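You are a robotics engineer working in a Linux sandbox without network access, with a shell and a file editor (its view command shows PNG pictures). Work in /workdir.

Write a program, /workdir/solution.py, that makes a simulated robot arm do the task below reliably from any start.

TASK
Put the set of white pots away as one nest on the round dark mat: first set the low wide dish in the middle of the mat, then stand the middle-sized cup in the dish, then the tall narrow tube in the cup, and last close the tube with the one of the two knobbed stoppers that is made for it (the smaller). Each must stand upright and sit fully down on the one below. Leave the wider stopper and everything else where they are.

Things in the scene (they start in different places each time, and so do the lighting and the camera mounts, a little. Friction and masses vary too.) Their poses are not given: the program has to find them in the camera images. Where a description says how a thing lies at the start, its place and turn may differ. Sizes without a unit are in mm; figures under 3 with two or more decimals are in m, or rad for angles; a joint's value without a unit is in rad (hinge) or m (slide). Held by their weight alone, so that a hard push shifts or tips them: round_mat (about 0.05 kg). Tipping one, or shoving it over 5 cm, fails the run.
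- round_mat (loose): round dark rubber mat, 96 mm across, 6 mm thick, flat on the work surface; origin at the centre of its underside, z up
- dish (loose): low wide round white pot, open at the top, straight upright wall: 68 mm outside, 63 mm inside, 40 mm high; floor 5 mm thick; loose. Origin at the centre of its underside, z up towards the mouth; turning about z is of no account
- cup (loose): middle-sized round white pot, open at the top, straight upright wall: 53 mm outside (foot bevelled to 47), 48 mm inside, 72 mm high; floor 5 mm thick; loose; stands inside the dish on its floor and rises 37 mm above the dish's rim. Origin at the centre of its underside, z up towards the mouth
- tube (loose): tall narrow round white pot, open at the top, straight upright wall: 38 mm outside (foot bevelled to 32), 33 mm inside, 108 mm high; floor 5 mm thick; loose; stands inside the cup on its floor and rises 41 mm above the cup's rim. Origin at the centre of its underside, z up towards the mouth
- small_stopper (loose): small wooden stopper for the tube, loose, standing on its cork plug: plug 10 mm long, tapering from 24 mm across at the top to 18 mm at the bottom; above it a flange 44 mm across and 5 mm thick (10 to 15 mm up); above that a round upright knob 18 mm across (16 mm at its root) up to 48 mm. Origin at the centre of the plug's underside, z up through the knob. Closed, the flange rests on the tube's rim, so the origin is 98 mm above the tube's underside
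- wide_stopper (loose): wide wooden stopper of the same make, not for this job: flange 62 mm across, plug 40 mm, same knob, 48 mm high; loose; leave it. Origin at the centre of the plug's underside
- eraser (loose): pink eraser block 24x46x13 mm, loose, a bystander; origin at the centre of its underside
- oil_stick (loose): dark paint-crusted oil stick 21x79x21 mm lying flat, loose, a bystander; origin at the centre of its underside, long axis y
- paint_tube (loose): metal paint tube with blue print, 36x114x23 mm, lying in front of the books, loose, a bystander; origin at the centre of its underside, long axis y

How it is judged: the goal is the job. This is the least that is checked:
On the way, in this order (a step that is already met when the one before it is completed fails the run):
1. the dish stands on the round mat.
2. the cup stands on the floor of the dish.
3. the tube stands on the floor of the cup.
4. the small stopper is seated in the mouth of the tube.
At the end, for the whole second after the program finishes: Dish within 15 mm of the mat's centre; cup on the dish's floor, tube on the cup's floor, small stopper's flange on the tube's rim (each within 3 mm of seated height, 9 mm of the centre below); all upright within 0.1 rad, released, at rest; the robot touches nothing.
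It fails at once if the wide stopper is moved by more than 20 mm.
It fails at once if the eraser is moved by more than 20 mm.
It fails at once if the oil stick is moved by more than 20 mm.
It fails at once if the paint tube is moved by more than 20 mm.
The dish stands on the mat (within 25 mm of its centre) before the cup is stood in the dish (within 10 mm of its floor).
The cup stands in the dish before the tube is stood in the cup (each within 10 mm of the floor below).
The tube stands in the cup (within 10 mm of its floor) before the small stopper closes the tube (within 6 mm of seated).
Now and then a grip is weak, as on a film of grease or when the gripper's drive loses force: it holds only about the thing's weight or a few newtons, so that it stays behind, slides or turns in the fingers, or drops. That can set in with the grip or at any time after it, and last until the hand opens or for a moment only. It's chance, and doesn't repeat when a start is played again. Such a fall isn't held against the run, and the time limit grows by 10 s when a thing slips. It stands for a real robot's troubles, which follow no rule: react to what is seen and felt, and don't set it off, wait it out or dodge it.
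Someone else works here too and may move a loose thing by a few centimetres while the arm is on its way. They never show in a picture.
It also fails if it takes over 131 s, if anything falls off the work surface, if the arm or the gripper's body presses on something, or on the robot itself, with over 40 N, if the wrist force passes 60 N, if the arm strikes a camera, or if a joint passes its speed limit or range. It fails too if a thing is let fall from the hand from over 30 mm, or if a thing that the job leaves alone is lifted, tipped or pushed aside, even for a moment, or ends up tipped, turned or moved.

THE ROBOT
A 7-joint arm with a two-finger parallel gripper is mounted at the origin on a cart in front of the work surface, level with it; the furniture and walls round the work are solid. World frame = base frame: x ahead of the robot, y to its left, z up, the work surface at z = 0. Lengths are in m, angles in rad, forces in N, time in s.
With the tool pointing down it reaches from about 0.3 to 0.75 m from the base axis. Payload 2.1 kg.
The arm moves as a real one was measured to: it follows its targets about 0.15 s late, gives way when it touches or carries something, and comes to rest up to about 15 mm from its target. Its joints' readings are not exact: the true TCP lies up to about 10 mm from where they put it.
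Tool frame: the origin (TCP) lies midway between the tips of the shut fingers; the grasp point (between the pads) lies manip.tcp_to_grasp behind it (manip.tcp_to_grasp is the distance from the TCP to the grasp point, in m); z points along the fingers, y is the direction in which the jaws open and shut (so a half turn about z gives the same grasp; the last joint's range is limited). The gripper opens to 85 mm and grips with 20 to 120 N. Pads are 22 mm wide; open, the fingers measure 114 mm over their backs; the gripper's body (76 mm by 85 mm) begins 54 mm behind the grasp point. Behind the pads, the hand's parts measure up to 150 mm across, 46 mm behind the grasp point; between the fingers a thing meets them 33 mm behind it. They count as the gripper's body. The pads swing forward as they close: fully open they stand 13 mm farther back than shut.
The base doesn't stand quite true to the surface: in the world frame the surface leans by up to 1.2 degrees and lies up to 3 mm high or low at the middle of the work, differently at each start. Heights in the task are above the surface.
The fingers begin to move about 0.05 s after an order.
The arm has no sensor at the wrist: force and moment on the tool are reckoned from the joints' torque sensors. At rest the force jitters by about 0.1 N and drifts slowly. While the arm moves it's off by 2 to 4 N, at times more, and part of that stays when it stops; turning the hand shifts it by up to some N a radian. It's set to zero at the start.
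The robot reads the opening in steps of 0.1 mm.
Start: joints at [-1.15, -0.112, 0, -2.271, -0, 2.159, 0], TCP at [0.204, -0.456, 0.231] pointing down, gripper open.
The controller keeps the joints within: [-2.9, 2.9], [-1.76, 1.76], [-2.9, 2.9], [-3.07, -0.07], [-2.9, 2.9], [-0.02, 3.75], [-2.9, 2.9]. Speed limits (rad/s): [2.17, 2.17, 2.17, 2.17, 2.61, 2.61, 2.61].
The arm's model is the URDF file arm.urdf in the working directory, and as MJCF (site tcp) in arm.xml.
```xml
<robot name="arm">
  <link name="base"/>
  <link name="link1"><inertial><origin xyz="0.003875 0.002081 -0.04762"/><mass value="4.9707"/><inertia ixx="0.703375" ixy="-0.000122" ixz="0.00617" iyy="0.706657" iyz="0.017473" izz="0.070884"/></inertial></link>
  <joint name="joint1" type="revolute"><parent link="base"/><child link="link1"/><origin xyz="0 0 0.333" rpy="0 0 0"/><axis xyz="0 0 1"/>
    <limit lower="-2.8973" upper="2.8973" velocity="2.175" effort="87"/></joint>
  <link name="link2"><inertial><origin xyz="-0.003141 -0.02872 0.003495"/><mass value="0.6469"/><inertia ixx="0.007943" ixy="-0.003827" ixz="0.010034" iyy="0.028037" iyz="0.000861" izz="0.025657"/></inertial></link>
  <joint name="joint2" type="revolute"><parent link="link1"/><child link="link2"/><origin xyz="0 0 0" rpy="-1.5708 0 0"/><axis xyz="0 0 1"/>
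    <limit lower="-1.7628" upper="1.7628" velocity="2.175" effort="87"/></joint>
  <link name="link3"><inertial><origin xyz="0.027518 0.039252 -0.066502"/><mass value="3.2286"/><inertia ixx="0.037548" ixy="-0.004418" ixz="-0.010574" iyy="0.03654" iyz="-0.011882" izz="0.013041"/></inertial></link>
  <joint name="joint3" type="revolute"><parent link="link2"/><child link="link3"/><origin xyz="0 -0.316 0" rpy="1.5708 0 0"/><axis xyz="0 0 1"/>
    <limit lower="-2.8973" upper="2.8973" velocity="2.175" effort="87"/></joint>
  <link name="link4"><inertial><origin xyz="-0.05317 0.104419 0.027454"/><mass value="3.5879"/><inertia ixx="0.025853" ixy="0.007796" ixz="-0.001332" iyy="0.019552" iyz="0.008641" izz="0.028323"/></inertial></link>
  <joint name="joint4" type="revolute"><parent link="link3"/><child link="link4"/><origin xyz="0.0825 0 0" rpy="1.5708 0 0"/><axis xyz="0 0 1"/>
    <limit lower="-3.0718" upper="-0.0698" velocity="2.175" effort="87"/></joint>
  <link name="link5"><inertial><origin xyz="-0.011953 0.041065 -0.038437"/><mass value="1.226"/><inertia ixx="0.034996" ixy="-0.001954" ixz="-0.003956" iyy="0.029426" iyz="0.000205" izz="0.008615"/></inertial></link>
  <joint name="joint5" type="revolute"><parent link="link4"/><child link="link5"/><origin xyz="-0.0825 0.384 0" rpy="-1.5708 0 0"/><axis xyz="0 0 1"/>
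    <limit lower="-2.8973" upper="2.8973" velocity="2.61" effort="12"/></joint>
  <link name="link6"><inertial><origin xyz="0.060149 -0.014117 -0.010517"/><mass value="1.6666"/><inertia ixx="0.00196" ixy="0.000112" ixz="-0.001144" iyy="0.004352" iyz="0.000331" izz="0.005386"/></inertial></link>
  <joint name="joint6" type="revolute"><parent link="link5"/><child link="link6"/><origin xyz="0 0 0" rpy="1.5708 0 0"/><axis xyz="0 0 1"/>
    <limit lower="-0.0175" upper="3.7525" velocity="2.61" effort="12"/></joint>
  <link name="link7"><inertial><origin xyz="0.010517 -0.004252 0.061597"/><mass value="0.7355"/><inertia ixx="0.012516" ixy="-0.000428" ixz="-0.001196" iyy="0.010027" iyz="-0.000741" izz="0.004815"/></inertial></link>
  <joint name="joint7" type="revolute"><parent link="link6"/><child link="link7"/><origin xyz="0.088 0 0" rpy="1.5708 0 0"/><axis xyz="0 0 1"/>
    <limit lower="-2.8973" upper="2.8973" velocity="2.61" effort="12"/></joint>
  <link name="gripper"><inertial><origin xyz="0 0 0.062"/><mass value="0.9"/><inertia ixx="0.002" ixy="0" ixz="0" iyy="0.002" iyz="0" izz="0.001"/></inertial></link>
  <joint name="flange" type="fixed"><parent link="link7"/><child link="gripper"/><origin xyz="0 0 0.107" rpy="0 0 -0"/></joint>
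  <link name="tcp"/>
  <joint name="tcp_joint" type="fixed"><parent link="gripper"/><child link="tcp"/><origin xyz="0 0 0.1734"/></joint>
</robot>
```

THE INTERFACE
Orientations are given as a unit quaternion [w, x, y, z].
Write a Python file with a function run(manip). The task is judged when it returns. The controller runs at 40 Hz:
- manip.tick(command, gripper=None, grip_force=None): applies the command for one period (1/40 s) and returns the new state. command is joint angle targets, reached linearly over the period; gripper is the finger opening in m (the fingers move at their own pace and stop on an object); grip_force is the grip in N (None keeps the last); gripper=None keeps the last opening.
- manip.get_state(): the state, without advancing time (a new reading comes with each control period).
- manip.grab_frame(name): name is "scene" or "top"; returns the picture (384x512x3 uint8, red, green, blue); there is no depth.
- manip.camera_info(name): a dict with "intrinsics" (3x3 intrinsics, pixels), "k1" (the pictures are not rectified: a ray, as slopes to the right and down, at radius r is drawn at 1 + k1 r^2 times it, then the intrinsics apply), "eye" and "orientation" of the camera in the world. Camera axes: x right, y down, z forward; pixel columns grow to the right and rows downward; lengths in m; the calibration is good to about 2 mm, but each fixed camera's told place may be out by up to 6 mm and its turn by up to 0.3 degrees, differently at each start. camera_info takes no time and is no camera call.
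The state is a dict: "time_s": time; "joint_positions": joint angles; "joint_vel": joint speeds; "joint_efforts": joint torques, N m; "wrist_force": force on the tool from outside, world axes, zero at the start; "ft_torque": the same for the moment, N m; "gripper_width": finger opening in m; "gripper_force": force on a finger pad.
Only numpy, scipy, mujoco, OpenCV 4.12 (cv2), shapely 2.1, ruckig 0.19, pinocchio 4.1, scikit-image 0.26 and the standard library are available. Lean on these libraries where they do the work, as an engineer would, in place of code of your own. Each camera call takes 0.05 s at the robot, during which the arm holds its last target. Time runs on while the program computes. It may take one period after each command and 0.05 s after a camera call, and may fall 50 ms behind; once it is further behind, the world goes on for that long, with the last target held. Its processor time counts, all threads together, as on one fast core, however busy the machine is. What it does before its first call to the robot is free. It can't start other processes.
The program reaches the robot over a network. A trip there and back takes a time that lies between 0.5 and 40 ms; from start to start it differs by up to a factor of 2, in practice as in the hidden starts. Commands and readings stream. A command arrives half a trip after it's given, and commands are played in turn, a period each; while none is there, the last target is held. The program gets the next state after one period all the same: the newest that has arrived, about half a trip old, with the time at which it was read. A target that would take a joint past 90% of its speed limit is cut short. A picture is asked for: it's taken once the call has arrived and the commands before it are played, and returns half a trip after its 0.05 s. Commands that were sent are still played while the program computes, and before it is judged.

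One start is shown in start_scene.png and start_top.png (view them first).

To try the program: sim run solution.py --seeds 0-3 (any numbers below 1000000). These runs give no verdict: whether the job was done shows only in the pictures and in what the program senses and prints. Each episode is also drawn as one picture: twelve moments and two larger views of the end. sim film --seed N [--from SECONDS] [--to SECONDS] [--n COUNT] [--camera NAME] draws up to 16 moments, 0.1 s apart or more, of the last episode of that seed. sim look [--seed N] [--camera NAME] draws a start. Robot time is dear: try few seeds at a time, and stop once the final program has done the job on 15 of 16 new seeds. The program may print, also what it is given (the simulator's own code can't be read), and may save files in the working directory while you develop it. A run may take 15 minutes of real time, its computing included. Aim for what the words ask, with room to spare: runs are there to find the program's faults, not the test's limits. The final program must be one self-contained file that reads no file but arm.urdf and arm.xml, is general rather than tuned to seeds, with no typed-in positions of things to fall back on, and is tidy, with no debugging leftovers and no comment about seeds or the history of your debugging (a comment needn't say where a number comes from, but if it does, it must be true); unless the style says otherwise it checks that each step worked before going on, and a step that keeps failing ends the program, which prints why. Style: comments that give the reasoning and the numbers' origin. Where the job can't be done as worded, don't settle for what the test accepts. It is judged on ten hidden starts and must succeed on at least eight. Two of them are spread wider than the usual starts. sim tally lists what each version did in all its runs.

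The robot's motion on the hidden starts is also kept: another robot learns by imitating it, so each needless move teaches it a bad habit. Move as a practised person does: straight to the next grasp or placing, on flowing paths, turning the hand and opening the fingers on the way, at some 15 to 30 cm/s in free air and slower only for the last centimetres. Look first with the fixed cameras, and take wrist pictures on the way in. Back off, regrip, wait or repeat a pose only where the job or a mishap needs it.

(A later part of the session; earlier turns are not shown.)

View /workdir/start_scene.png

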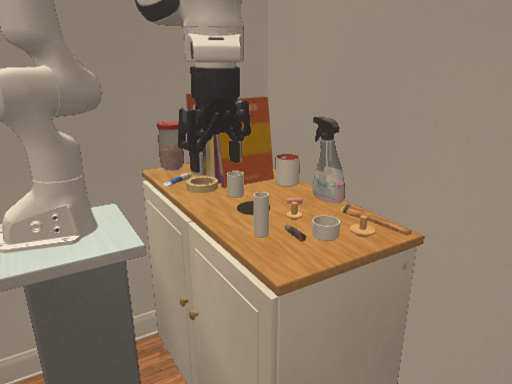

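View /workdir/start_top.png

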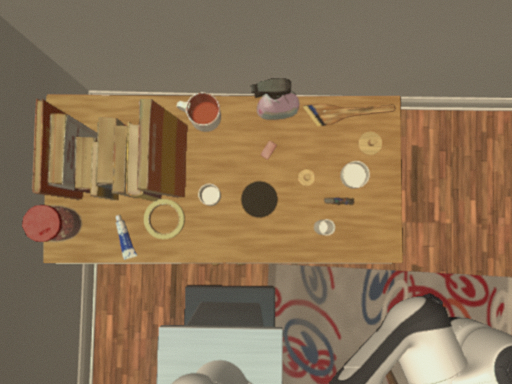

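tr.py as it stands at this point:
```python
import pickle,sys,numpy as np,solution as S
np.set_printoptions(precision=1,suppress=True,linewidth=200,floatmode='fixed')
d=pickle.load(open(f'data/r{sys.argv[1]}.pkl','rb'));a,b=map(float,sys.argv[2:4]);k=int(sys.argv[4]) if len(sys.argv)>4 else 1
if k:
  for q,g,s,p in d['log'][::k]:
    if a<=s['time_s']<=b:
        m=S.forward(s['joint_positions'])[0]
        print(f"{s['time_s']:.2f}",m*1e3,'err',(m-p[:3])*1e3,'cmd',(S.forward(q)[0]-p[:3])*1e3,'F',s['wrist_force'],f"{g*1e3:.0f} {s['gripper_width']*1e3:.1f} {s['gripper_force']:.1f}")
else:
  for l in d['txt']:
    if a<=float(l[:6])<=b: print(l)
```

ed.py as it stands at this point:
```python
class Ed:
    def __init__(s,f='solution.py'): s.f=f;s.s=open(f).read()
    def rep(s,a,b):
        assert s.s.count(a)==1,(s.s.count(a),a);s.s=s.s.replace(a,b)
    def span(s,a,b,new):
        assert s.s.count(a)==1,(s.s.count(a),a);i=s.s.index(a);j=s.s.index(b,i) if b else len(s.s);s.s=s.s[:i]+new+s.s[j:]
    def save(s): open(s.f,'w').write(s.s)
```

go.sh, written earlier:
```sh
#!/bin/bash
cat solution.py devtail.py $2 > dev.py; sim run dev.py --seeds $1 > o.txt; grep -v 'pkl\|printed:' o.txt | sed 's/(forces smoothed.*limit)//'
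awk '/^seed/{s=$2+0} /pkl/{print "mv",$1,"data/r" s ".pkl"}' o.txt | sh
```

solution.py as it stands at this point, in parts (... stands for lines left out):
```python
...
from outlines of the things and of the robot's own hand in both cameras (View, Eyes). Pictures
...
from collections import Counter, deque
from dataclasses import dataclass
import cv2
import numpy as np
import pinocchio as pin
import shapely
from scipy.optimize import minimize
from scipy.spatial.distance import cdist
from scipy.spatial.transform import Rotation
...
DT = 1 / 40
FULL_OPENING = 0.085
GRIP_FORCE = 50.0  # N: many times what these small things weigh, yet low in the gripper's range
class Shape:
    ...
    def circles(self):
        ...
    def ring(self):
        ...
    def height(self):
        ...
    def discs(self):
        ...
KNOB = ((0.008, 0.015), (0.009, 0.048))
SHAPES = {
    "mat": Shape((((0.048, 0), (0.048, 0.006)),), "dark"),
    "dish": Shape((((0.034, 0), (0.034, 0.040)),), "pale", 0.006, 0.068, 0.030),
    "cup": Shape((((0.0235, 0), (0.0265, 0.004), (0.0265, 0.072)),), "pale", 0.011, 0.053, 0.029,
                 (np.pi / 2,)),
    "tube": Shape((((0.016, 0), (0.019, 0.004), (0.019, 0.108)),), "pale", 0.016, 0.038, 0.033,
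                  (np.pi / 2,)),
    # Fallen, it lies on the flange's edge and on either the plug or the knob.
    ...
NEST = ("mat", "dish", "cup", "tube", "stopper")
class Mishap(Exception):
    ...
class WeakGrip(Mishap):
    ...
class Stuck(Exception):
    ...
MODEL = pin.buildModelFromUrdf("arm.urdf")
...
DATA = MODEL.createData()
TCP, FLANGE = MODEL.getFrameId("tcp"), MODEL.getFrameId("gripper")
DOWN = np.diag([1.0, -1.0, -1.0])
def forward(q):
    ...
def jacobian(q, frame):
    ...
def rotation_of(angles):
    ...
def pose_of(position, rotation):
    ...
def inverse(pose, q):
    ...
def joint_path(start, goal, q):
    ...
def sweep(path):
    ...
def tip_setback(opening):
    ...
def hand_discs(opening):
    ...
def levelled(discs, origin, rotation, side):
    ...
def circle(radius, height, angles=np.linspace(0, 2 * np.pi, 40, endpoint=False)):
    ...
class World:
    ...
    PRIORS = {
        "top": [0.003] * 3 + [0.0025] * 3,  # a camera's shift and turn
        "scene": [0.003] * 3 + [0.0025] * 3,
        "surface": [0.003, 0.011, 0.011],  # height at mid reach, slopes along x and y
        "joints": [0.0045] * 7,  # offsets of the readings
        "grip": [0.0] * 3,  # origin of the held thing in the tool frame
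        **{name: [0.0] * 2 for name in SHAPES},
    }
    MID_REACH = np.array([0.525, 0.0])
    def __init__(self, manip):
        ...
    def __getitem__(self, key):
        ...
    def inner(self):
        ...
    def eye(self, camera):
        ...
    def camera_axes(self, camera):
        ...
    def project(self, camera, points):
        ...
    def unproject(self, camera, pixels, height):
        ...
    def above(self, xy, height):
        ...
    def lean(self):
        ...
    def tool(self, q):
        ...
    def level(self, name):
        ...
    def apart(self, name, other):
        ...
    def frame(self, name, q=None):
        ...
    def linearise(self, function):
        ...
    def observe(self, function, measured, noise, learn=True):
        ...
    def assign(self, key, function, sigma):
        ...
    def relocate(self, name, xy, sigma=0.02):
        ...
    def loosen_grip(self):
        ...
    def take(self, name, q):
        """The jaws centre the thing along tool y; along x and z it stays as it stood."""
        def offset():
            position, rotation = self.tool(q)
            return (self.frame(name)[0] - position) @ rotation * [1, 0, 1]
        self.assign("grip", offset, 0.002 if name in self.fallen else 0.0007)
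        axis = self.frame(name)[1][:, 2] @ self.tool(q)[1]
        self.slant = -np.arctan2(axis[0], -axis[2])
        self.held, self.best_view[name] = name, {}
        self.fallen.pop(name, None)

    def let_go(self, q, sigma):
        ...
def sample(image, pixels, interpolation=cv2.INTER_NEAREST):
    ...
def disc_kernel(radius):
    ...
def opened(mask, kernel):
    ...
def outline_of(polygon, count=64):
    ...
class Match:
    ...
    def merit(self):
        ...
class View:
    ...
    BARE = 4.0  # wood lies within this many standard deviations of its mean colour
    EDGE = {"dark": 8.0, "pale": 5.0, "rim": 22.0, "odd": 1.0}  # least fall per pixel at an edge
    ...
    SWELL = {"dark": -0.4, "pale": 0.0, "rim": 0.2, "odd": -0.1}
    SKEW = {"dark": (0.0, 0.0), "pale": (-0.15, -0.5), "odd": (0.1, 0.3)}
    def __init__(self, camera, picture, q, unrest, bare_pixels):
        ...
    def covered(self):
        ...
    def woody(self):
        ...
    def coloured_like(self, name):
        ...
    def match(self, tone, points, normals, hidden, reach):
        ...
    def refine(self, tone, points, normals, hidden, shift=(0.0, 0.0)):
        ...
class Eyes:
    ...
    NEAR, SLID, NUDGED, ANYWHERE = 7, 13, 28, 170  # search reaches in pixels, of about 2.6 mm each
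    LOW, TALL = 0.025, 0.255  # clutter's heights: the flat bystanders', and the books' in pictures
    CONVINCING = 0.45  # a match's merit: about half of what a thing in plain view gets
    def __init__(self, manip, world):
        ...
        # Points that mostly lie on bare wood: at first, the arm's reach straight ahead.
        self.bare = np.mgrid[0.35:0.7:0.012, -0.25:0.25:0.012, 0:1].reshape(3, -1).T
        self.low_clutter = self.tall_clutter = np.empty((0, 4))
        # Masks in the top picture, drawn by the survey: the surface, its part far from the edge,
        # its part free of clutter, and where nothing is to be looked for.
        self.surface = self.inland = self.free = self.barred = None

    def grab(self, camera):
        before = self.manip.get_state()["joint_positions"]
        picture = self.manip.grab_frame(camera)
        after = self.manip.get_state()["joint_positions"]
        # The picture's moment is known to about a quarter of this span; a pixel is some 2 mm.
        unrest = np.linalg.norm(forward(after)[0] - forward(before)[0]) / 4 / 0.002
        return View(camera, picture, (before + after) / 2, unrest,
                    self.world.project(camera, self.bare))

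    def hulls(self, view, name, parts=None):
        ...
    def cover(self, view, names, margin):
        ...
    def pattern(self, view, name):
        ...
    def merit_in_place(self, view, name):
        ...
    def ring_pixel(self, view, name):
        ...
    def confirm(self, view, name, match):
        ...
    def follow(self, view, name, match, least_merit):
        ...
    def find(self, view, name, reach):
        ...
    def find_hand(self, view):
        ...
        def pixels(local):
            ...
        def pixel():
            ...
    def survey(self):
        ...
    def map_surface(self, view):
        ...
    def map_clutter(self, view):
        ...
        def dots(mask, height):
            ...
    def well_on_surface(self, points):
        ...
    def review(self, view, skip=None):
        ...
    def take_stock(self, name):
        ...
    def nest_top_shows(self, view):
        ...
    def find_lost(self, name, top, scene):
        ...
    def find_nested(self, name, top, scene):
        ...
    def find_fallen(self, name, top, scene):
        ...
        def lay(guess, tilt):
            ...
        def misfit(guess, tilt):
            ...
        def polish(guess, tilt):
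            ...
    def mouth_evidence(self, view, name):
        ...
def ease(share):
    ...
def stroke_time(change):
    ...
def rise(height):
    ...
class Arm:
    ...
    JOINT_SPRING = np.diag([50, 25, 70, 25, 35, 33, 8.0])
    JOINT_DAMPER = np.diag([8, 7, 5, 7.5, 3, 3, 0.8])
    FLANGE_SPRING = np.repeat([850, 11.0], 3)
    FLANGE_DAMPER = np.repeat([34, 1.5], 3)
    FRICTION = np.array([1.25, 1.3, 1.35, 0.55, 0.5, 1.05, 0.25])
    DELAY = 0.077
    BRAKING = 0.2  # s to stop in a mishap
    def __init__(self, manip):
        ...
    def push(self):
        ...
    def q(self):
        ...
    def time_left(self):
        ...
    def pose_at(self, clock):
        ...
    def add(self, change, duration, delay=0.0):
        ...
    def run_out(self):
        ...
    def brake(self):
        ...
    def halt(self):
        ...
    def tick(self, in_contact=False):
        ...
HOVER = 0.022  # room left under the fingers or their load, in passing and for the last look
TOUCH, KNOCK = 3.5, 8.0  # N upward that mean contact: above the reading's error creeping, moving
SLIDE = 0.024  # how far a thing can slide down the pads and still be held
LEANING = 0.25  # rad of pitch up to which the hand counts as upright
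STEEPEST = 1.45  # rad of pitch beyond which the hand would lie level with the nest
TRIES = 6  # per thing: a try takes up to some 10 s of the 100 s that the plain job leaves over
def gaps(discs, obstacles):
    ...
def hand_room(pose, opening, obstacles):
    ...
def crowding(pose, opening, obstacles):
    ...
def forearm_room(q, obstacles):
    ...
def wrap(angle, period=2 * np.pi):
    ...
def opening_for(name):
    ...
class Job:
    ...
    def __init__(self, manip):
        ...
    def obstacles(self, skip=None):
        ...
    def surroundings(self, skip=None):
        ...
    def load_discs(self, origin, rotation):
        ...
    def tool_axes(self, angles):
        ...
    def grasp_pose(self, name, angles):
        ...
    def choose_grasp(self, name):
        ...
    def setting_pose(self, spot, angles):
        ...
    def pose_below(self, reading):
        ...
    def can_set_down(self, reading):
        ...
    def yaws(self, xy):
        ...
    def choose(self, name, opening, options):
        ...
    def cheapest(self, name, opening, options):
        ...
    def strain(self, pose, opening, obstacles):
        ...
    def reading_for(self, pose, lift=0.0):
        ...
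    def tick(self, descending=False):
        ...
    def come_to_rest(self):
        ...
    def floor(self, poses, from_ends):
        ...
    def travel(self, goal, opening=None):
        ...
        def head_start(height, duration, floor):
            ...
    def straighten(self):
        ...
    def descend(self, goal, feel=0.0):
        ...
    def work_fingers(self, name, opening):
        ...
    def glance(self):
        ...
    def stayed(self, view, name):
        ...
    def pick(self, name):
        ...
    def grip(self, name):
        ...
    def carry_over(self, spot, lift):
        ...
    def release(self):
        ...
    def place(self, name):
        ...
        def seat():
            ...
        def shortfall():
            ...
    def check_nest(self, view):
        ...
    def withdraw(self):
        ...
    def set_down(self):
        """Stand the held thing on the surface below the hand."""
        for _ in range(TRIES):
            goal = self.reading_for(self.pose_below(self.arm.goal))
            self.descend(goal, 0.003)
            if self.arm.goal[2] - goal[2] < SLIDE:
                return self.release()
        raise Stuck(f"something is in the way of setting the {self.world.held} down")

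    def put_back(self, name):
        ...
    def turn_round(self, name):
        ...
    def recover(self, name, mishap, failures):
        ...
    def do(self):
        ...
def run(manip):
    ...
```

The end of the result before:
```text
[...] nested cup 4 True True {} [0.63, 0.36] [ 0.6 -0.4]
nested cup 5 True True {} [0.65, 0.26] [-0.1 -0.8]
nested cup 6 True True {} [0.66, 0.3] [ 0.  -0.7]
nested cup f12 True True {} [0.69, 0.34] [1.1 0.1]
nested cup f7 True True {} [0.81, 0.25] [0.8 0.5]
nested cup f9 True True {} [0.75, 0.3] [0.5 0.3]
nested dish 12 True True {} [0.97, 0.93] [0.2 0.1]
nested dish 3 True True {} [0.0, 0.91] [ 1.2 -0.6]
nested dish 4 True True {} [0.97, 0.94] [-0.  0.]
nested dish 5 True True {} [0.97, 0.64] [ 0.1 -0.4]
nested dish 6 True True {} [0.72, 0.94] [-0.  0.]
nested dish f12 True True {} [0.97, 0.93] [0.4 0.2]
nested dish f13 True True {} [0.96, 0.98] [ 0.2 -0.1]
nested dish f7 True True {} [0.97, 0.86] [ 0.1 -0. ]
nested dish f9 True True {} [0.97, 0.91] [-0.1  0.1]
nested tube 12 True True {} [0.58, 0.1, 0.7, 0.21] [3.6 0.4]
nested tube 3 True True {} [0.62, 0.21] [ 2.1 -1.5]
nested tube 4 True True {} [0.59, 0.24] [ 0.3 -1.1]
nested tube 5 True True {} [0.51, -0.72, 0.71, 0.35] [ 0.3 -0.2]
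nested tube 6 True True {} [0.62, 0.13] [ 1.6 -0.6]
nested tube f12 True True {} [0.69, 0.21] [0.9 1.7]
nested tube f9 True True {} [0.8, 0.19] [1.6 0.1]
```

```bash
cd /workdir && ./go.sh 7 inj_tube.py | grep -v mouth; ./go.sh 8 inj_cup.py | grep -v mouth
```

```text
seed 7: ran (57.36 s, 0.78 s of it while the program computed)
  peaks : {'wrist_N': 9.23, 'joint_speed': 0.92}
    Trouble with the tube at 15.1 s: it slipped from the fingers.
    Trouble with the tube at 21.5 s: it lay where it could not be stood up.
    Trouble with the tube at 33.0 s: it did not go fully down.
    The nest stands on the mat, closed with the small stopper.
      6.29 *let go dish grip [ 0.4 -0.1  4. ] off seat [-0.3  1.3  0.3]
     10.93 *let go cup grip [-1.5 -0.  40.6] off seat [-1.6  0.2  0.3]
     15.14 *let go tube grip [-0.7 -0.  74.2] off seat [-50.2  30.7  94.9]
     15.14 !MISHAP it slipped from the fingers
     15.41 !MOVED tube [30.2 21.6]
     17.93 !MOVED tube [-34.2 -73.1]
     18.22 !MOVED tube [0. 0.]
     18.22 !fallen True {}
     18.22 !lost True ['mat', 'dish', 'cup', 'tube', 'stopper']
     21.48 !MISHAP it lay where it could not be stood up
     24.76 *let go tube grip [-86.3   0.  -10.1] off seat [-81.4 -31.2   1.4]
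     33.03 !MISHAP it did not go fully down
     34.91 *let go tube grip [-52.4   0.   61.2] off seat [-86.1 -33.9 -13.6]
     42.03 !MOVED tube [ 13.4 -12.6]
     42.03 !lost True ['mat', 'dish', 'cup', 'tube', 'stopper']
     47.77 *let go tube grip [-0.2  0.  74. ] off seat [-0.1  1.5  0.1]
     55.06 *let go stopper grip [-0.1  0.  22.8] off seat [-0.8 -0.6  0.2]
seed 7 drawn, picture: /workdir/pics/film_45_7.png
1 run
seed 8: ran (28.32 s, 0.23 s of it while the program computed)
  peaks : {'wrist_N': 11.11, 'joint_speed': 0.41}; upsets: ['dish was moved 16 mm at 1.2 s']
    Trouble with the cup at 10.1 s: it slipped from the fingers.
    Trouble with the tube at 17.1 s: the grip was weak.
    The nest stands on the mat, closed with the small stopper.
      1.69 !MOVED dish [11.1 15.8]
      5.81 *let go dish grip [ 0.1 -0.1  5. ] off seat [-1.5  0.4  0.1]
     10.10 *let go cup grip [-1.6  0.  41.7] off seat [-7.1 58.5 63.4]
     10.10 !MISHAP it slipped from the fingers
     10.37 !MOVED cup [-1.2 37.9]
     10.98 !MOVED cup [ 7.6 -0. ]
     14.38 *let go cup grip [-0.8 -0.  40.8] off seat [-0.4  1.1 -0.3]
     17.14 !MISHAP the grip was weak
     18.34 *let go tube grip [-0.3 -0.  75.2] off seat [ 88.8  72.5 -20.2]
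     21.20 *let go tube grip [ 0.2 -0.  71.4] off seat [ 0.4  1.  -0.6]
     26.04 *let go stopper grip [-0.1 -0.  23.6] off seat [ 1.1 -1.   0.5]
seed 8 drawn, picture: /workdir/pics/film_46_8.png
1 run
```

View /workdir/pics/film_45_7.png

View /workdir/pics/film_46_8.png

```bash
cd /workdir && python tr.py 7 24.7 36 0 | grep -v 'stopper\|mat 7'; python tr.py 7 32 35.2 4; python tr.py 8 16.4 19.2 3; python tr.py 8 16.4 21.3 0 | grep -v 'stopper\|mat 7'
```

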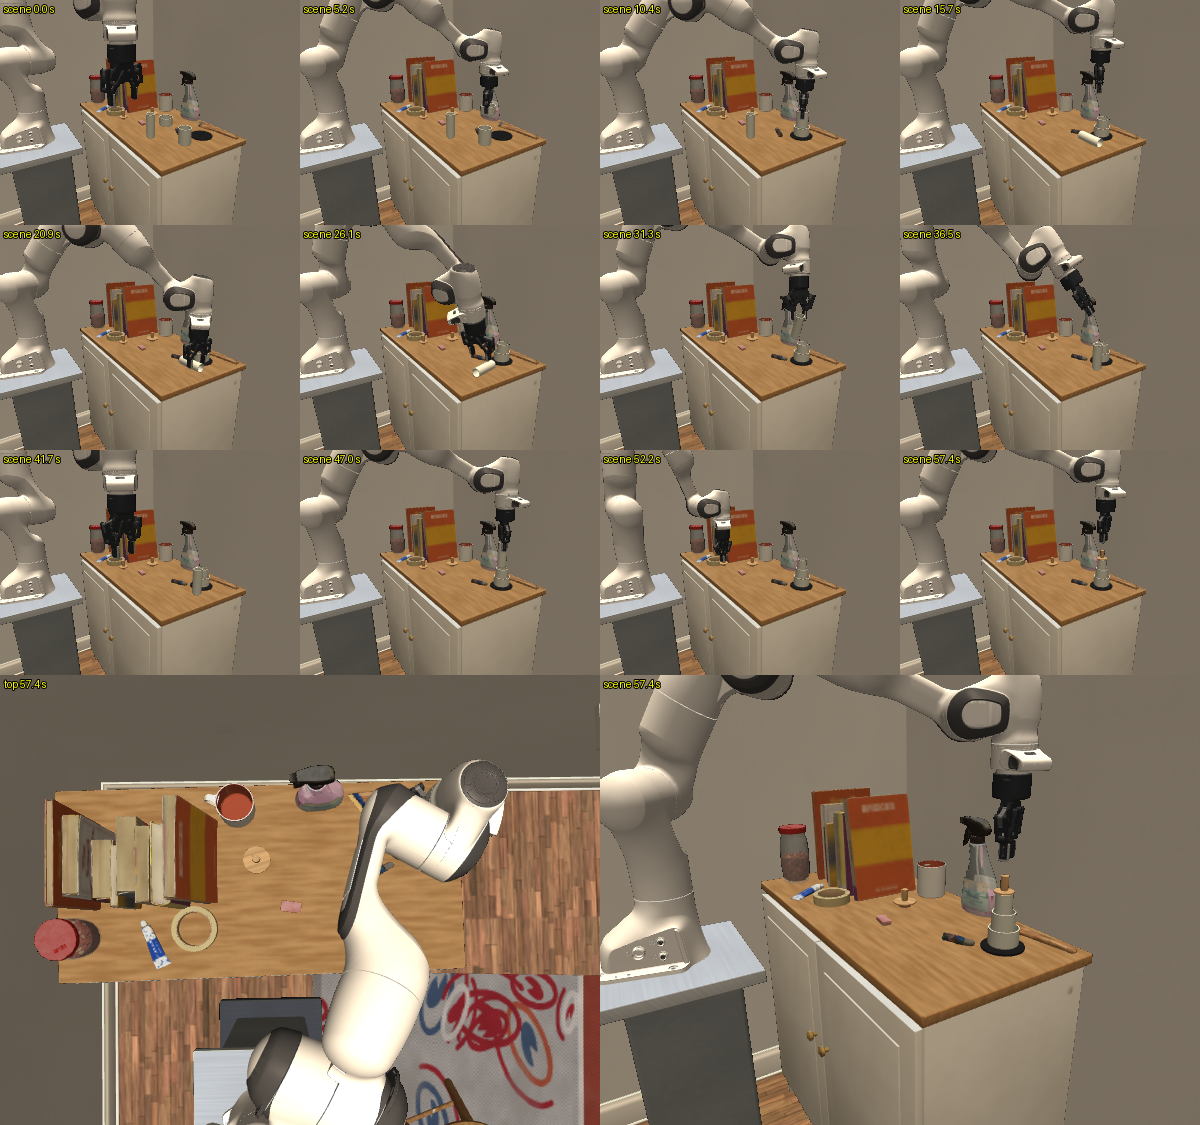

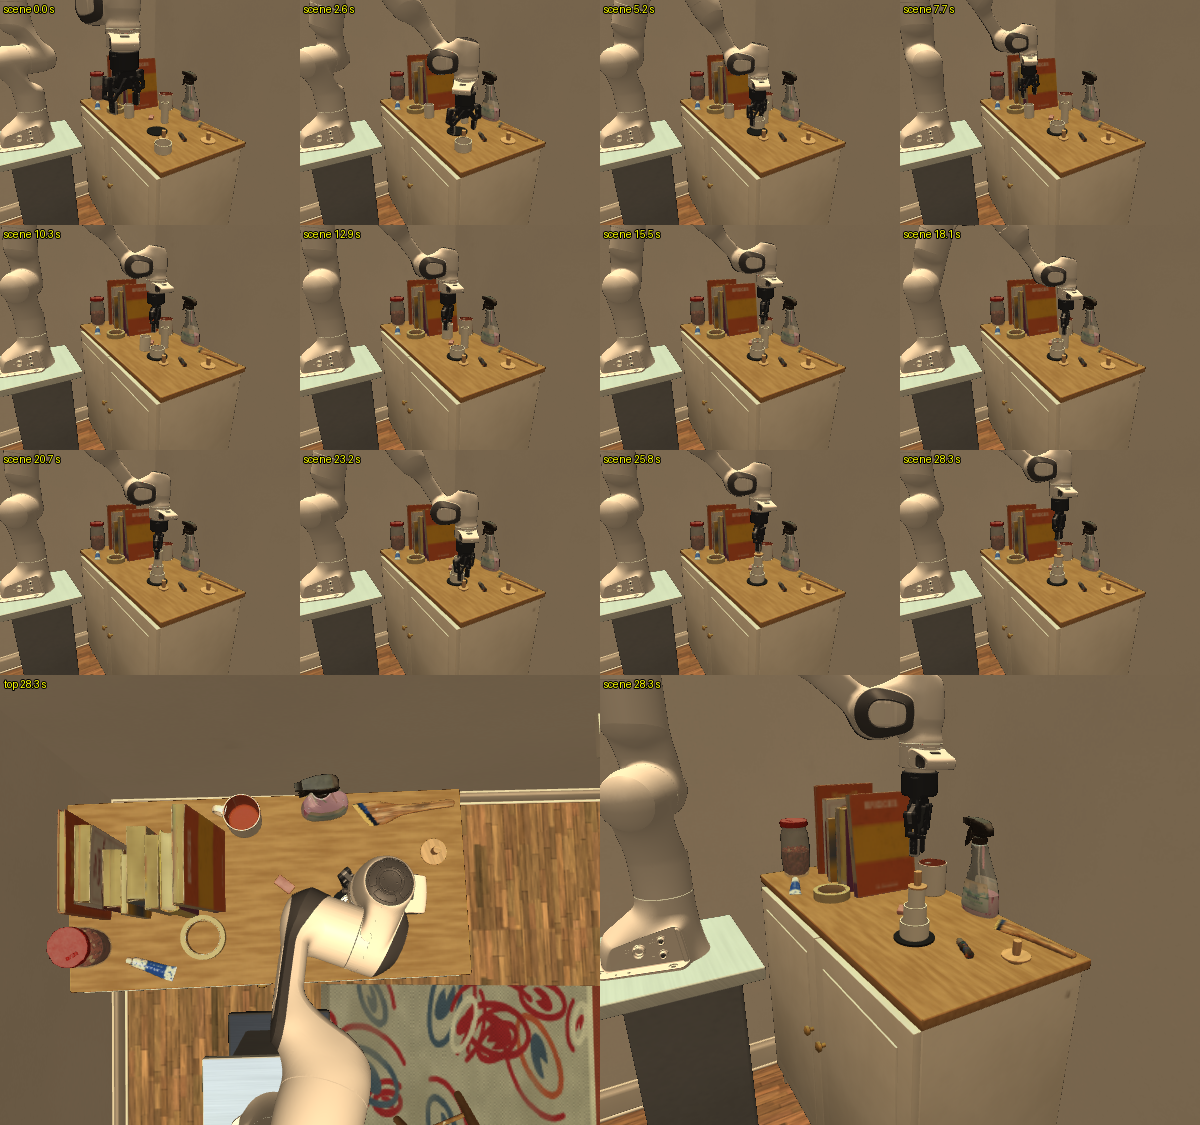

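```text
 24.76 touched False
 24.76 *let go tube grip [-86.3   0.  -10.1] off seat [-81.4 -31.2   1.4]
 24.85     top HAND 1.0 0.0 [ 0.1 -0.2] tcp err [ 2.1  5.7 -2.6]
 24.85     top dish 7 seen 0.61 0.0 [0.1 0.7] [ 625.8 -332.1]
 24.91     scene HAND 1.0 0.0 [0.  0.1] tcp err [ 2.1  5.8 -2.7]
 24.91     scene dish 7 seen 0.53 0.0 [ 0.2 -0.3] [ 625.8 -332.1]
 24.91     scene cup 7 glimpsed 0.53 0.0 [ 0.2 -0.3] [ 628.2 -334.9]
 24.96 travel [ 0.466 -0.392  0.068 -0.01   0.952 -2.893]
 27.49     scene HAND 0.57 0.0 [2.  0.5] tcp err [ 2.6  4.7 -1.9]
 27.49     scene cup 7 glimpsed 0.57 0.0 [2.  0.5] [ 628.2 -334.9]
 27.49     scene tube 28 seen 0.95 0.0 [-0.5  0.8] [ 544.8 -367.1]
 27.49 descend [ -1.7  -0.5 -58.2   1.1   1.2   1.8]
 28.49 touched False
 28.58     top HAND 0.25 0.0 [10.5 -3.1] tcp err [ 2.6  4.9 -1.7]
 28.58     top dish 7 seen 0.64 0.0 [-0.1  0.2] [ 625.8 -332.1]
 28.64     scene HAND 0.58 0.0 [2.2 1.8] tcp err [ 2.6  4.9 -1.7]
 28.64     scene dish 7 seen 0.67 0.0 [ 0.1 -0.4] [ 625.8 -332.1]
 28.64     scene cup 7 glimpsed 0.67 0.0 [ 0.1 -0.4] [ 628.2 -334.9]
 28.84 take tube [-52.8   0.   61.2] 0.035616 53.36530836455687
 28.89 travel [ 0.626 -0.35   0.187  0.016 -0.627 -1.436]
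 32.53     scene HAND 1.0 0.0 [ 0.7 -1. ] tcp err [ 1.1  6.  -4. ]
 32.53     scene mat 28 seen 0.64 0.0 [-0.   0.1] [ 622.1 -334.8]
 32.53     scene dish 28 seen 0.69 0.0 [ 0.2 -0.4] [ 625.8 -332.2]
 32.53     scene cup 7 glimpsed 0.69 0.0 [ 0.2 -0.4] [ 628.2 -334.9]
 32.53     rejected
 32.53     scene tube 13 hidden 0.39 0.0 [2.8 2.1] [ 544.8 -367.1]
 32.53 descend [  1.4   1.8 -89.6  -0.3  -0.5   1.5]
 33.03 touched True
 33.03 !MISHAP it did not go fully down
 33.03 travel [ 0.546 -0.378  0.123  0.015 -0.635 -0.738]
 34.18 descend [ -0.1  -0.4 -44.1  -0.8   0.2 -10.3]
 34.91 touched True
 34.91 *let go tube grip [-52.4   0.   61.2] off seat [-86.1 -33.9 -13.6]
 34.99     top HAND 0.89 0.0 [0.5 0.6] tcp err [ 2.1  6.1 -2.5]
 34.99     top dish 7 seen 0.66 0.0 [-0.   0.6] [ 626.  -331.9]
 35.06     scene HAND 1.0 0.0 [ 0.9 -0.5] tcp err [ 2.2  5.7 -2.3]
 35.06     scene dish 7 glimpsed 0.25 0.0 [-0.2 -0.4] [ 626.1 -331.8]
 35.06     scene cup 7 hidden 0.25 0.0 [-0.2 -0.4] [ 628.5 -334.7]
 35.11 travel [ 0.204 -0.456  0.231  0.     0.    -1.5  ]
32.04 [ 617.6 -351.2  189.9] err [-2.5  0.6 -2.3] cmd [ 2.1 -0.3  7.2] F [-1.0  0.6 -0.4] 0 35.4 52.1
32.14 [ 620.5 -350.7  189.7] err [-1.9  0.5 -2.6] cmd [ 1.8 -0.2  7.4] F [ 0.1  0.3 -0.9] 0 35.4 52.1
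32.24 [ 622.7 -350.5  190.0] err [-1.3  0.3 -2.3] cmd [ 1.6 -0.1  7.6] F [-0.8  0.7 -1.3] 0 35.4 52.1
32.34 [ 624.4 -350.3  190.5] err [-0.8  0.2 -1.8] cmd [ 1.7 -0.2  6.3] F [-1.6  0.8 -1.7] 0 35.4 52.1
32.44 [ 625.4 -350.2  190.8] err [-0.4  0.1 -0.2] cmd [ 4.1 -1.2  2.9] F [-1.1  1.6 -1.9] 0 35.4 52.1
32.61 [ 625.4 -349.8  188.7] err [-0.7  0.5  0.2] cmd [ 5.7 -1.1  2.0] F [-1.1  1.2 -0.8] 0 35.4 52.1
32.71 [ 625.2 -349.4  187.7] err [-1.5  0.2  2.1] cmd [ 7.0 -1.4 -0.4] F [ 0.0  0.6 -0.5] 0 35.4 52.1
32.81 [ 625.4 -348.8  185.9] err [-1.9 -0.1  5.5] cmd [ 7.7 -2.5 -5.4] F [ 0.4 -0.1 -0.1] 0 35.4 52.1
32.91 [ 626.0 -348.0  179.6] err [-1.5  0.4  8.2] cmd [ 8.2 -3.3 -8.8] F [-1.4 -0.2 -0.8] 0 35.4 52.1
33.01 [ 626.5 -346.9  167.9] err [-1.0  1.5  8.7] cmd [  8.7  -3.7 -10.0] F [-1.0  1.4 -0.8] 0 35.4 52.3
33.11 [ 628.4 -349.1  162.2] err [ 0.8 -0.6 -3.9] cmd [-0.8 -0.8  9.9] F [-1.0  1.2  2.6] 0 35.4 52.4
33.21 [ 628.6 -348.9  160.0] err [  1.5  -0.4 -10.5] cmd [-9.4  2.2 19.1] F [-0.1  1.6 -1.7] 0 35.4 52.2
33.31 [ 629.1 -348.8  170.2] err [ 4.6  0.7 -9.3] cmd [-13.4   3.5  16.8] F [ 2.1 -0.0 -3.0] 0 35.4 52.2
33.41 [ 624.6 -351.4  186.3] err [ 6.0  0.3 -1.2] cmd [-16.5   4.8   9.3] F [2.6 0.6 0.2] 0 35.4 52.1
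33.51 [ 615.0 -353.5  194.6] err [5.5 1.5 4.3] cmd [-17.9   7.1   6.6] F [ 2.4  0.7 -0.9] 0 35.4 52.1
33.61 [ 602.5 -356.4  192.7] err [4.6 2.9 2.4] cmd [-16.9   7.9   8.3] F [ 1.6  1.3 -1.5] 0 35.4 52.2
33.71 [ 589.1 -360.6  188.7] err [ 4.2  3.4 -1.7] cmd [-13.6   7.5   9.1] F [-0.2  0.9 -2.9] 0 35.4 52.1
33.81 [ 576.6 -365.8  187.6] err [ 4.3  2.8 -1.5] cmd [-6.9  6.1  0.2] F [-0.8  0.2 -0.5] 0 35.4 52.1
33.91 [ 565.4 -370.9  186.1] err [4.1 1.8 4.8] cmd [  3.4   3.1 -11.7] F [0.6 1.2 0.5] 0 35.4 52.1
34.01 [ 555.6 -374.2  176.7] err [ 2.5  1.5 10.6] cmd [  9.0   0.7 -14.8] F [-1.2  0.5  1.1] 0 35.4 52.1
34.11 [ 548.9 -375.9  159.9] err [ 0.7  1.6 11.9] cmd [13.7 -2.8 -9.9] F [-2.2  0.1  0.8] 0 35.4 52.1
34.21 [ 545.8 -376.7  141.0] err [-0.6  1.5  8.3] cmd [11.1 -1.6 -0.6] F [-2.7  1.3 -1.1] 0 35.4 52.1
34.31 [ 545.7 -377.5  127.0] err [-0.5  0.7  3.2] cmd [ 5.2 -3.4  1.6] F [-0.5  0.3 -3.8] 0 35.4 52.1
34.41 [ 546.5 -377.1  120.5] err [0.4 1.4 1.7] cmd [ 5.4 -7.3 -5.2] F [-0.7  1.4 -1.6] 0 35.4 52.1
34.51 [ 545.7 -377.0  116.1] err [-0.3  1.6  4.6] cmd [ 7.1 -8.4 -7.3] F [0.0 1.1 0.4] 0 35.4 52.1
34.61 [ 544.7 -377.8  108.6] err [-1.4  0.8  6.4] cmd [ 7.8 -7.9 -6.4] F [-1.4  0.3 -0.8] 0 35.4 52.1
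34.71 [ 544.4 -378.3   98.8] err [-1.6  0.3  5.9] cmd [ 7.1 -7.0 -3.7] F [-0.8  1.9 -1.0] 0 35.4 52.1
34.81 [ 544.0 -379.1   89.1] err [-2.1 -0.5  3.6] cmd [ 5.3 -5.8  0.1] F [-1.8  0.8 -1.4] 0 35.4 52.1
34.91 [ 544.1 -379.5   82.7] err [-2.0 -1.0  1.5] cmd [ 3.9 -4.8  2.9] F [-4.8  0.7  5.7] 0 35.4 53.1
35.13 [ 546.1 -379.4   83.0] err [ 0.0 -0.8  0.3] cmd [ 2.3 -4.0  2.6] F [-1.0 -1.2 -1.0] 54 53.9 0.0
16.44 [ 574.7 -126.4   80.2] err [-0.2 -1.0  2.8] cmd [ 4.2 -1.0  1.0] F [1.3 1.1 0.6] 68 68.0 0.0
16.52 [ 574.4 -126.4   78.5] err [-0.4 -0.9  1.8] cmd [ 4.2 -0.9  0.2] F [1.5 1.3 0.6] 68 68.0 0.0
16.59 [ 574.2 -126.3   78.2] err [-0.7 -0.8  1.5] cmd [ 4.6 -0.8 -1.0] F [2.1 1.5 1.1] 68 68.0 0.0
16.79 [ 574.0 -126.3   77.5] err [-0.9 -0.8  0.9] cmd [ 4.6 -0.8 -1.0] F [1.6 1.3 0.7] 0 48.7 0.0
16.87 [ 573.9 -126.3   77.3] err [-0.9 -0.8  0.6] cmd [ 4.6 -0.8 -1.0] F [-0.4  2.1 11.3] 0 37.5 23.4
16.94 [ 574.5 -126.4   77.5] err [-0.4 -0.9  0.9] cmd [ 4.6 -0.8 -1.0] F [2.1 0.2 2.2] 0 36.8 50.4
17.02 [ 574.5 -126.4   77.5] err [-0.3 -0.9  0.7] cmd [-0.4  0.6  5.3] F [1.7 0.7 2.1] 0 36.8 50.4
17.09 [ 574.6 -126.4   77.5] err [-0.3 -0.9 -1.5] cmd [-6.9  2.3 14.6] F [1.9 1.1 0.8] 0 35.8 41.7
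17.17 [ 574.5 -126.4   78.2] err [-0.3 -0.9 -6.8] cmd [-7.5  2.9 20.0] F [ 1.9  1.1 -1.8] 0 36.3 9.6
17.24 [ 574.0 -126.3   82.5] err [ -0.9  -0.8 -10.3] cmd [-3.1  1.7  3.4] F [ 2.0  0.8 -3.1] 0 36.3 5.8
17.32 [ 574.0 -126.4   90.3] err [-0.9 -0.9 -5.4] cmd [ 2.3  0.4 -4.4] F [ 2.2  0.4 -0.6] 0 36.3 4.4
17.39 [ 574.6 -126.5   94.5] err [-0.3 -1.1  1.2] cmd [ 6.7 -0.6 -3.9] F [ 2.6 -0.1 -0.6] 0 36.3 3.8
17.47 [ 574.7 -126.4   94.0] err [-0.2 -1.0  4.4] cmd [ 6.7 -0.5 -4.6] F [ 1.4  0.7 -0.7] 0 36.3 5.1
17.54 [ 575.1 -126.2   92.1] err [ 0.2 -0.9  6.5] cmd [ 6.1 -0.3 -4.0] F [1.5 0.7 0.8] 0 36.3 5.8
17.62 [ 575.0 -126.1   88.6] err [ 0.1 -0.7  6.4] cmd [ 5.5 -0.2 -2.9] F [1.3 0.5 0.0] 0 36.3 6.5
17.69 [ 574.7 -125.9   84.4] err [-0.2 -0.5  4.7] cmd [ 5.2 -0.1 -1.9] F [1.0 1.1 0.6] 0 36.3 7.5
17.77 [ 574.5 -125.6   80.8] err [-0.4 -0.3  2.4] cmd [ 5.2 -0.1 -2.4] F [0.8 0.7 0.3] 0 36.3 8.4
17.84 [ 574.4 -125.5   78.6] err [-0.5 -0.2  1.1] cmd [ 5.4 -0.1 -2.8] F [ 1.9 -0.4  0.5] 0 36.4 5.9
17.92 [ 574.4 -125.5   77.3] err [-0.5 -0.1  0.7] cmd [ 5.5 -0.1 -2.5] F [ 2.6 -0.5  0.6] 0 36.4 5.7
17.99 [ 574.5 -125.5   76.4] err [-0.4 -0.1  0.6] cmd [ 5.5 -0.0 -2.2] F [ 2.2 -0.5  0.9] 0 36.4 5.7
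18.07 [ 574.5 -125.5   75.8] err [-0.4 -0.1  0.7] cmd [ 5.5 -0.0 -1.9] F [2.2 0.5 0.5] 0 36.4 5.7
18.14 [ 574.5 -125.5   75.5] err [-0.4 -0.1  0.8] cmd [ 5.5  0.0 -1.8] F [2.0 0.2 0.8] 0 36.4 5.7
18.22 [ 574.5 -125.5   75.3] err [-0.4 -0.1  0.8] cmd [ 5.5  0.1 -1.9] F [2.6 0.4 0.8] 0 36.4 5.7
18.29 [ 574.5 -125.5   75.1] err [-0.3 -0.1  0.6] cmd [ 5.6  0.1 -2.2] F [2.8 0.6 0.6] 0 36.4 5.7
18.37 [ 574.5 -125.5   74.9] err [-0.3 -0.1  0.4] cmd [ 5.6  0.1 -2.2] F [2.8 0.4 0.5] 54 36.4 5.7
18.69 [ 574.9 -125.2   73.8] err [-0.0  0.1 -0.7] cmd [ 5.6  0.1 -2.2] F [ 3.2  0.4 -0.2] 0 38.3 0.0
18.77 [ 575.2 -125.3   73.9] err [ 0.3  0.1 -0.6] cmd [ 5.6  0.1 -2.2] F [0.8 0.5 6.7] 0 35.8 51.3
18.84 [ 575.3 -125.3   73.9] err [ 0.4  0.1 -0.8] cmd [0.4 1.2 4.6] F [1.7 0.9 0.7] 0 35.8 50.5
18.92 [ 575.3 -125.3   73.9] err [ 0.4  0.1 -3.0] cmd [-6.2  2.7 14.1] F [1.7 0.9 0.3] 0 35.8 50.5
18.99 [ 575.3 -125.3   74.7] err [ 0.4  0.1 -8.2] cmd [-7.1  3.4 20.2] F [ 2.0  0.8 -2.7] 0 35.8 50.4
19.07 [ 574.5 -125.2   79.0] err [ -0.4   0.2 -14.2] cmd [-7.3  4.1 24.6] F [ 1.2  1.0 -5.2] 0 35.8 50.3
19.14 [ 574.2 -125.1   89.3] err [ -0.7   0.2 -18.0] cmd [-7.0  4.6 26.3] F [ 0.3 -0.3 -5.5] 0 35.8 50.3
 16.59 touched False
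 16.68     top HAND 1.0 0.0 [ 0. -0.] tcp err [-0.9  3.5 -2.7]
 16.68     top dish 7 glimpsed 0.39 0.0 [-0.1  0.2] [ 483.4 -195.2]
 16.74     scene HAND 0.85 0.0 [-0.6 -0.5] tcp err [-0.6  3.9 -2.2]
 16.74     scene dish 7 seen 0.53 0.0 [ 0.  -0.2] [ 483.8 -195. ]
 16.74     scene cup 7 glimpsed 0.53 0.0 [ 0.  -0.2] [ 484.2 -194.6]
 16.94 take tube [-0.3 -0.  75.2] 0.036848 50.40640125051141
 16.94 travel [ 0.486 -0.197  0.184 -0.014 -0.005 -0.71 ]
 17.14 !MISHAP the grip was weak
 17.14 descend [  0.    0.1 -20.1  -0.7  -1.9  -2.5]
 18.34 touched False
 18.34 *let go tube grip [-0.3 -0.  75.2] off seat [ 88.8  72.5 -20.2]
 18.43     top HAND 0.98 0.02 [0.1 0. ] tcp err [-0.6  3.9 -2.2]
 18.43     top dish 7 glimpsed 0.42 0.0 [-0.1  0.3] [ 483.8 -195. ]
 18.49     scene HAND 0.82 0.0 [-0.4 -0.4] tcp err [-0.4  4.1 -2. ]
 18.49     scene dish 7 seen 0.53 0.0 [ 0.  -0.2] [ 484. -195.]
 18.49     scene cup 7 glimpsed 0.53 0.0 [ 0.  -0.2] [ 484.4 -194.5]
 18.61     top HAND 0.98 0.02 [ 0.1 -0. ] tcp err [-0.5  4.1 -2. ]
 18.61     top dish 7 glimpsed 0.41 0.0 [-0.1  0.3] [ 483.9 -195. ]
 18.67     scene HAND 0.88 0.0 [-0.3 -0.2] tcp err [-0.4  4.3 -1.9]
 18.67     scene dish 7 seen 0.53 0.0 [ 0.  -0.2] [ 484.1 -195. ]
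 18.67     scene cup 7 glimpsed 0.53 0.0 [ 0.  -0.2] [ 484.5 -194.4]
 18.77 take tube [-0.5  0.  72. ] 0.03584 51.33504948578775
 18.77 travel [ 0.486 -0.197  0.18  -0.015 -0.006 -0.71 ]
 19.93     scene HAND 1.0 0.0 [ 0.3 -0.6] tcp err [ 0.5  3.9 -1.6]
 19.93     scene mat 28 glimpsed 0.47 0.0 [0.1 0.2] [ 484.8 -192.9]
 19.93     scene dish 28 seen 0.59 0.0 [-0.  -0.1] [ 484.1 -195. ]
 19.93     scene cup 7 glimpsed 0.59 0.0 [-0.  -0.1] [ 484.5 -194.6]
 19.93     scene tube 13 seen 0.53 0.06 [ 1.  -2.7] [ 573.7 -122.1]
 19.93 descend [ -1.4  -0.4 -89.1   0.6  -1.2   0.9]
 21.20 touched True
 21.20 *let go tube grip [ 0.2 -0.  71.4] off seat [ 0.4  1.  -0.6]
 21.29     top HAND 0.94 0.03 [-0.1 -0.1] tcp err [ 0.3  3.8 -1.9]
 21.29     top dish 7 hidden 0.12 0.0 [-0.  -2.3] [ 484.2 -194.9]
```

```bash
cd /workdir && python - <<'E'
from ed import Ed
e=Ed()
e.rep('''        self.assign("grip", offset, 0.002 if name in self.fallen else 0.0007)
''','''        self.assign("grip", offset, 0.004 if name in self.fallen else 0.0007)  # a lying one rolls
''')
e.rep("self.descend(goal, 0.003)","self.descend(goal, 0.001)  # no farther: a weak grip would slide on down the thing")
e.rep('''        # Its place''' if False else '''    def grab(self, camera):
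''','''    def grab(self, camera):
        """Take a picture, and the joint readings that go with it."""
''')
e.save()
E
awk 'length>100' solution.py; grep -n -i 'seed\|debug\|todo\|pickle\|open(' solution.py; sim run solution.py --seeds 100-103
```

```text
seed 100: ran (25.87 s, 0.22 s of it while the program computed)
  peaks (forces smoothed over 0.04 s; joint_speed as a share of its limit): {'wrist_N': 9.92, 'joint_speed': 0.55}
  printed:
    The nest stands on the mat, closed with the small stopper.
seed 101: ran (24.97 s, 0.22 s of it while the program computed)
  peaks (forces smoothed over 0.04 s; joint_speed as a share of its limit): {'wrist_N': 11.3, 'joint_speed': 0.54}
  printed:
    The nest stands on the mat, closed with the small stopper.
seed 102: ran (27.67 s, 0.21 s of it while the program computed)
  peaks (forces smoothed over 0.04 s; joint_speed as a share of its limit): {'wrist_N': 9.25, 'joint_speed': 0.51}; upsets: ['dish was moved 26 mm at 1.5 s']
  printed:
    The nest stands on the mat, closed with the small stopper.
seed 103: ran (25.98 s, 0.22 s of it while the program computed)
  peaks (forces smoothed over 0.04 s; joint_speed as a share of its limit): {'wrist_N': 11.75, 'joint_speed': 0.42}; upsets: ['dish was moved 18 mm at 2.1 s']
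  printed:
    The nest stands on the mat, closed with the small stopper.
seed 100 drawn, picture: /workdir/pics/film_50_100.png
seed 101 drawn, picture: /workdir/pics/film_50_101.png
seed 102 drawn, picture: /workdir/pics/film_50_102.png
seed 103 drawn, picture: /workdir/pics/film_50_103.png
4 run
```

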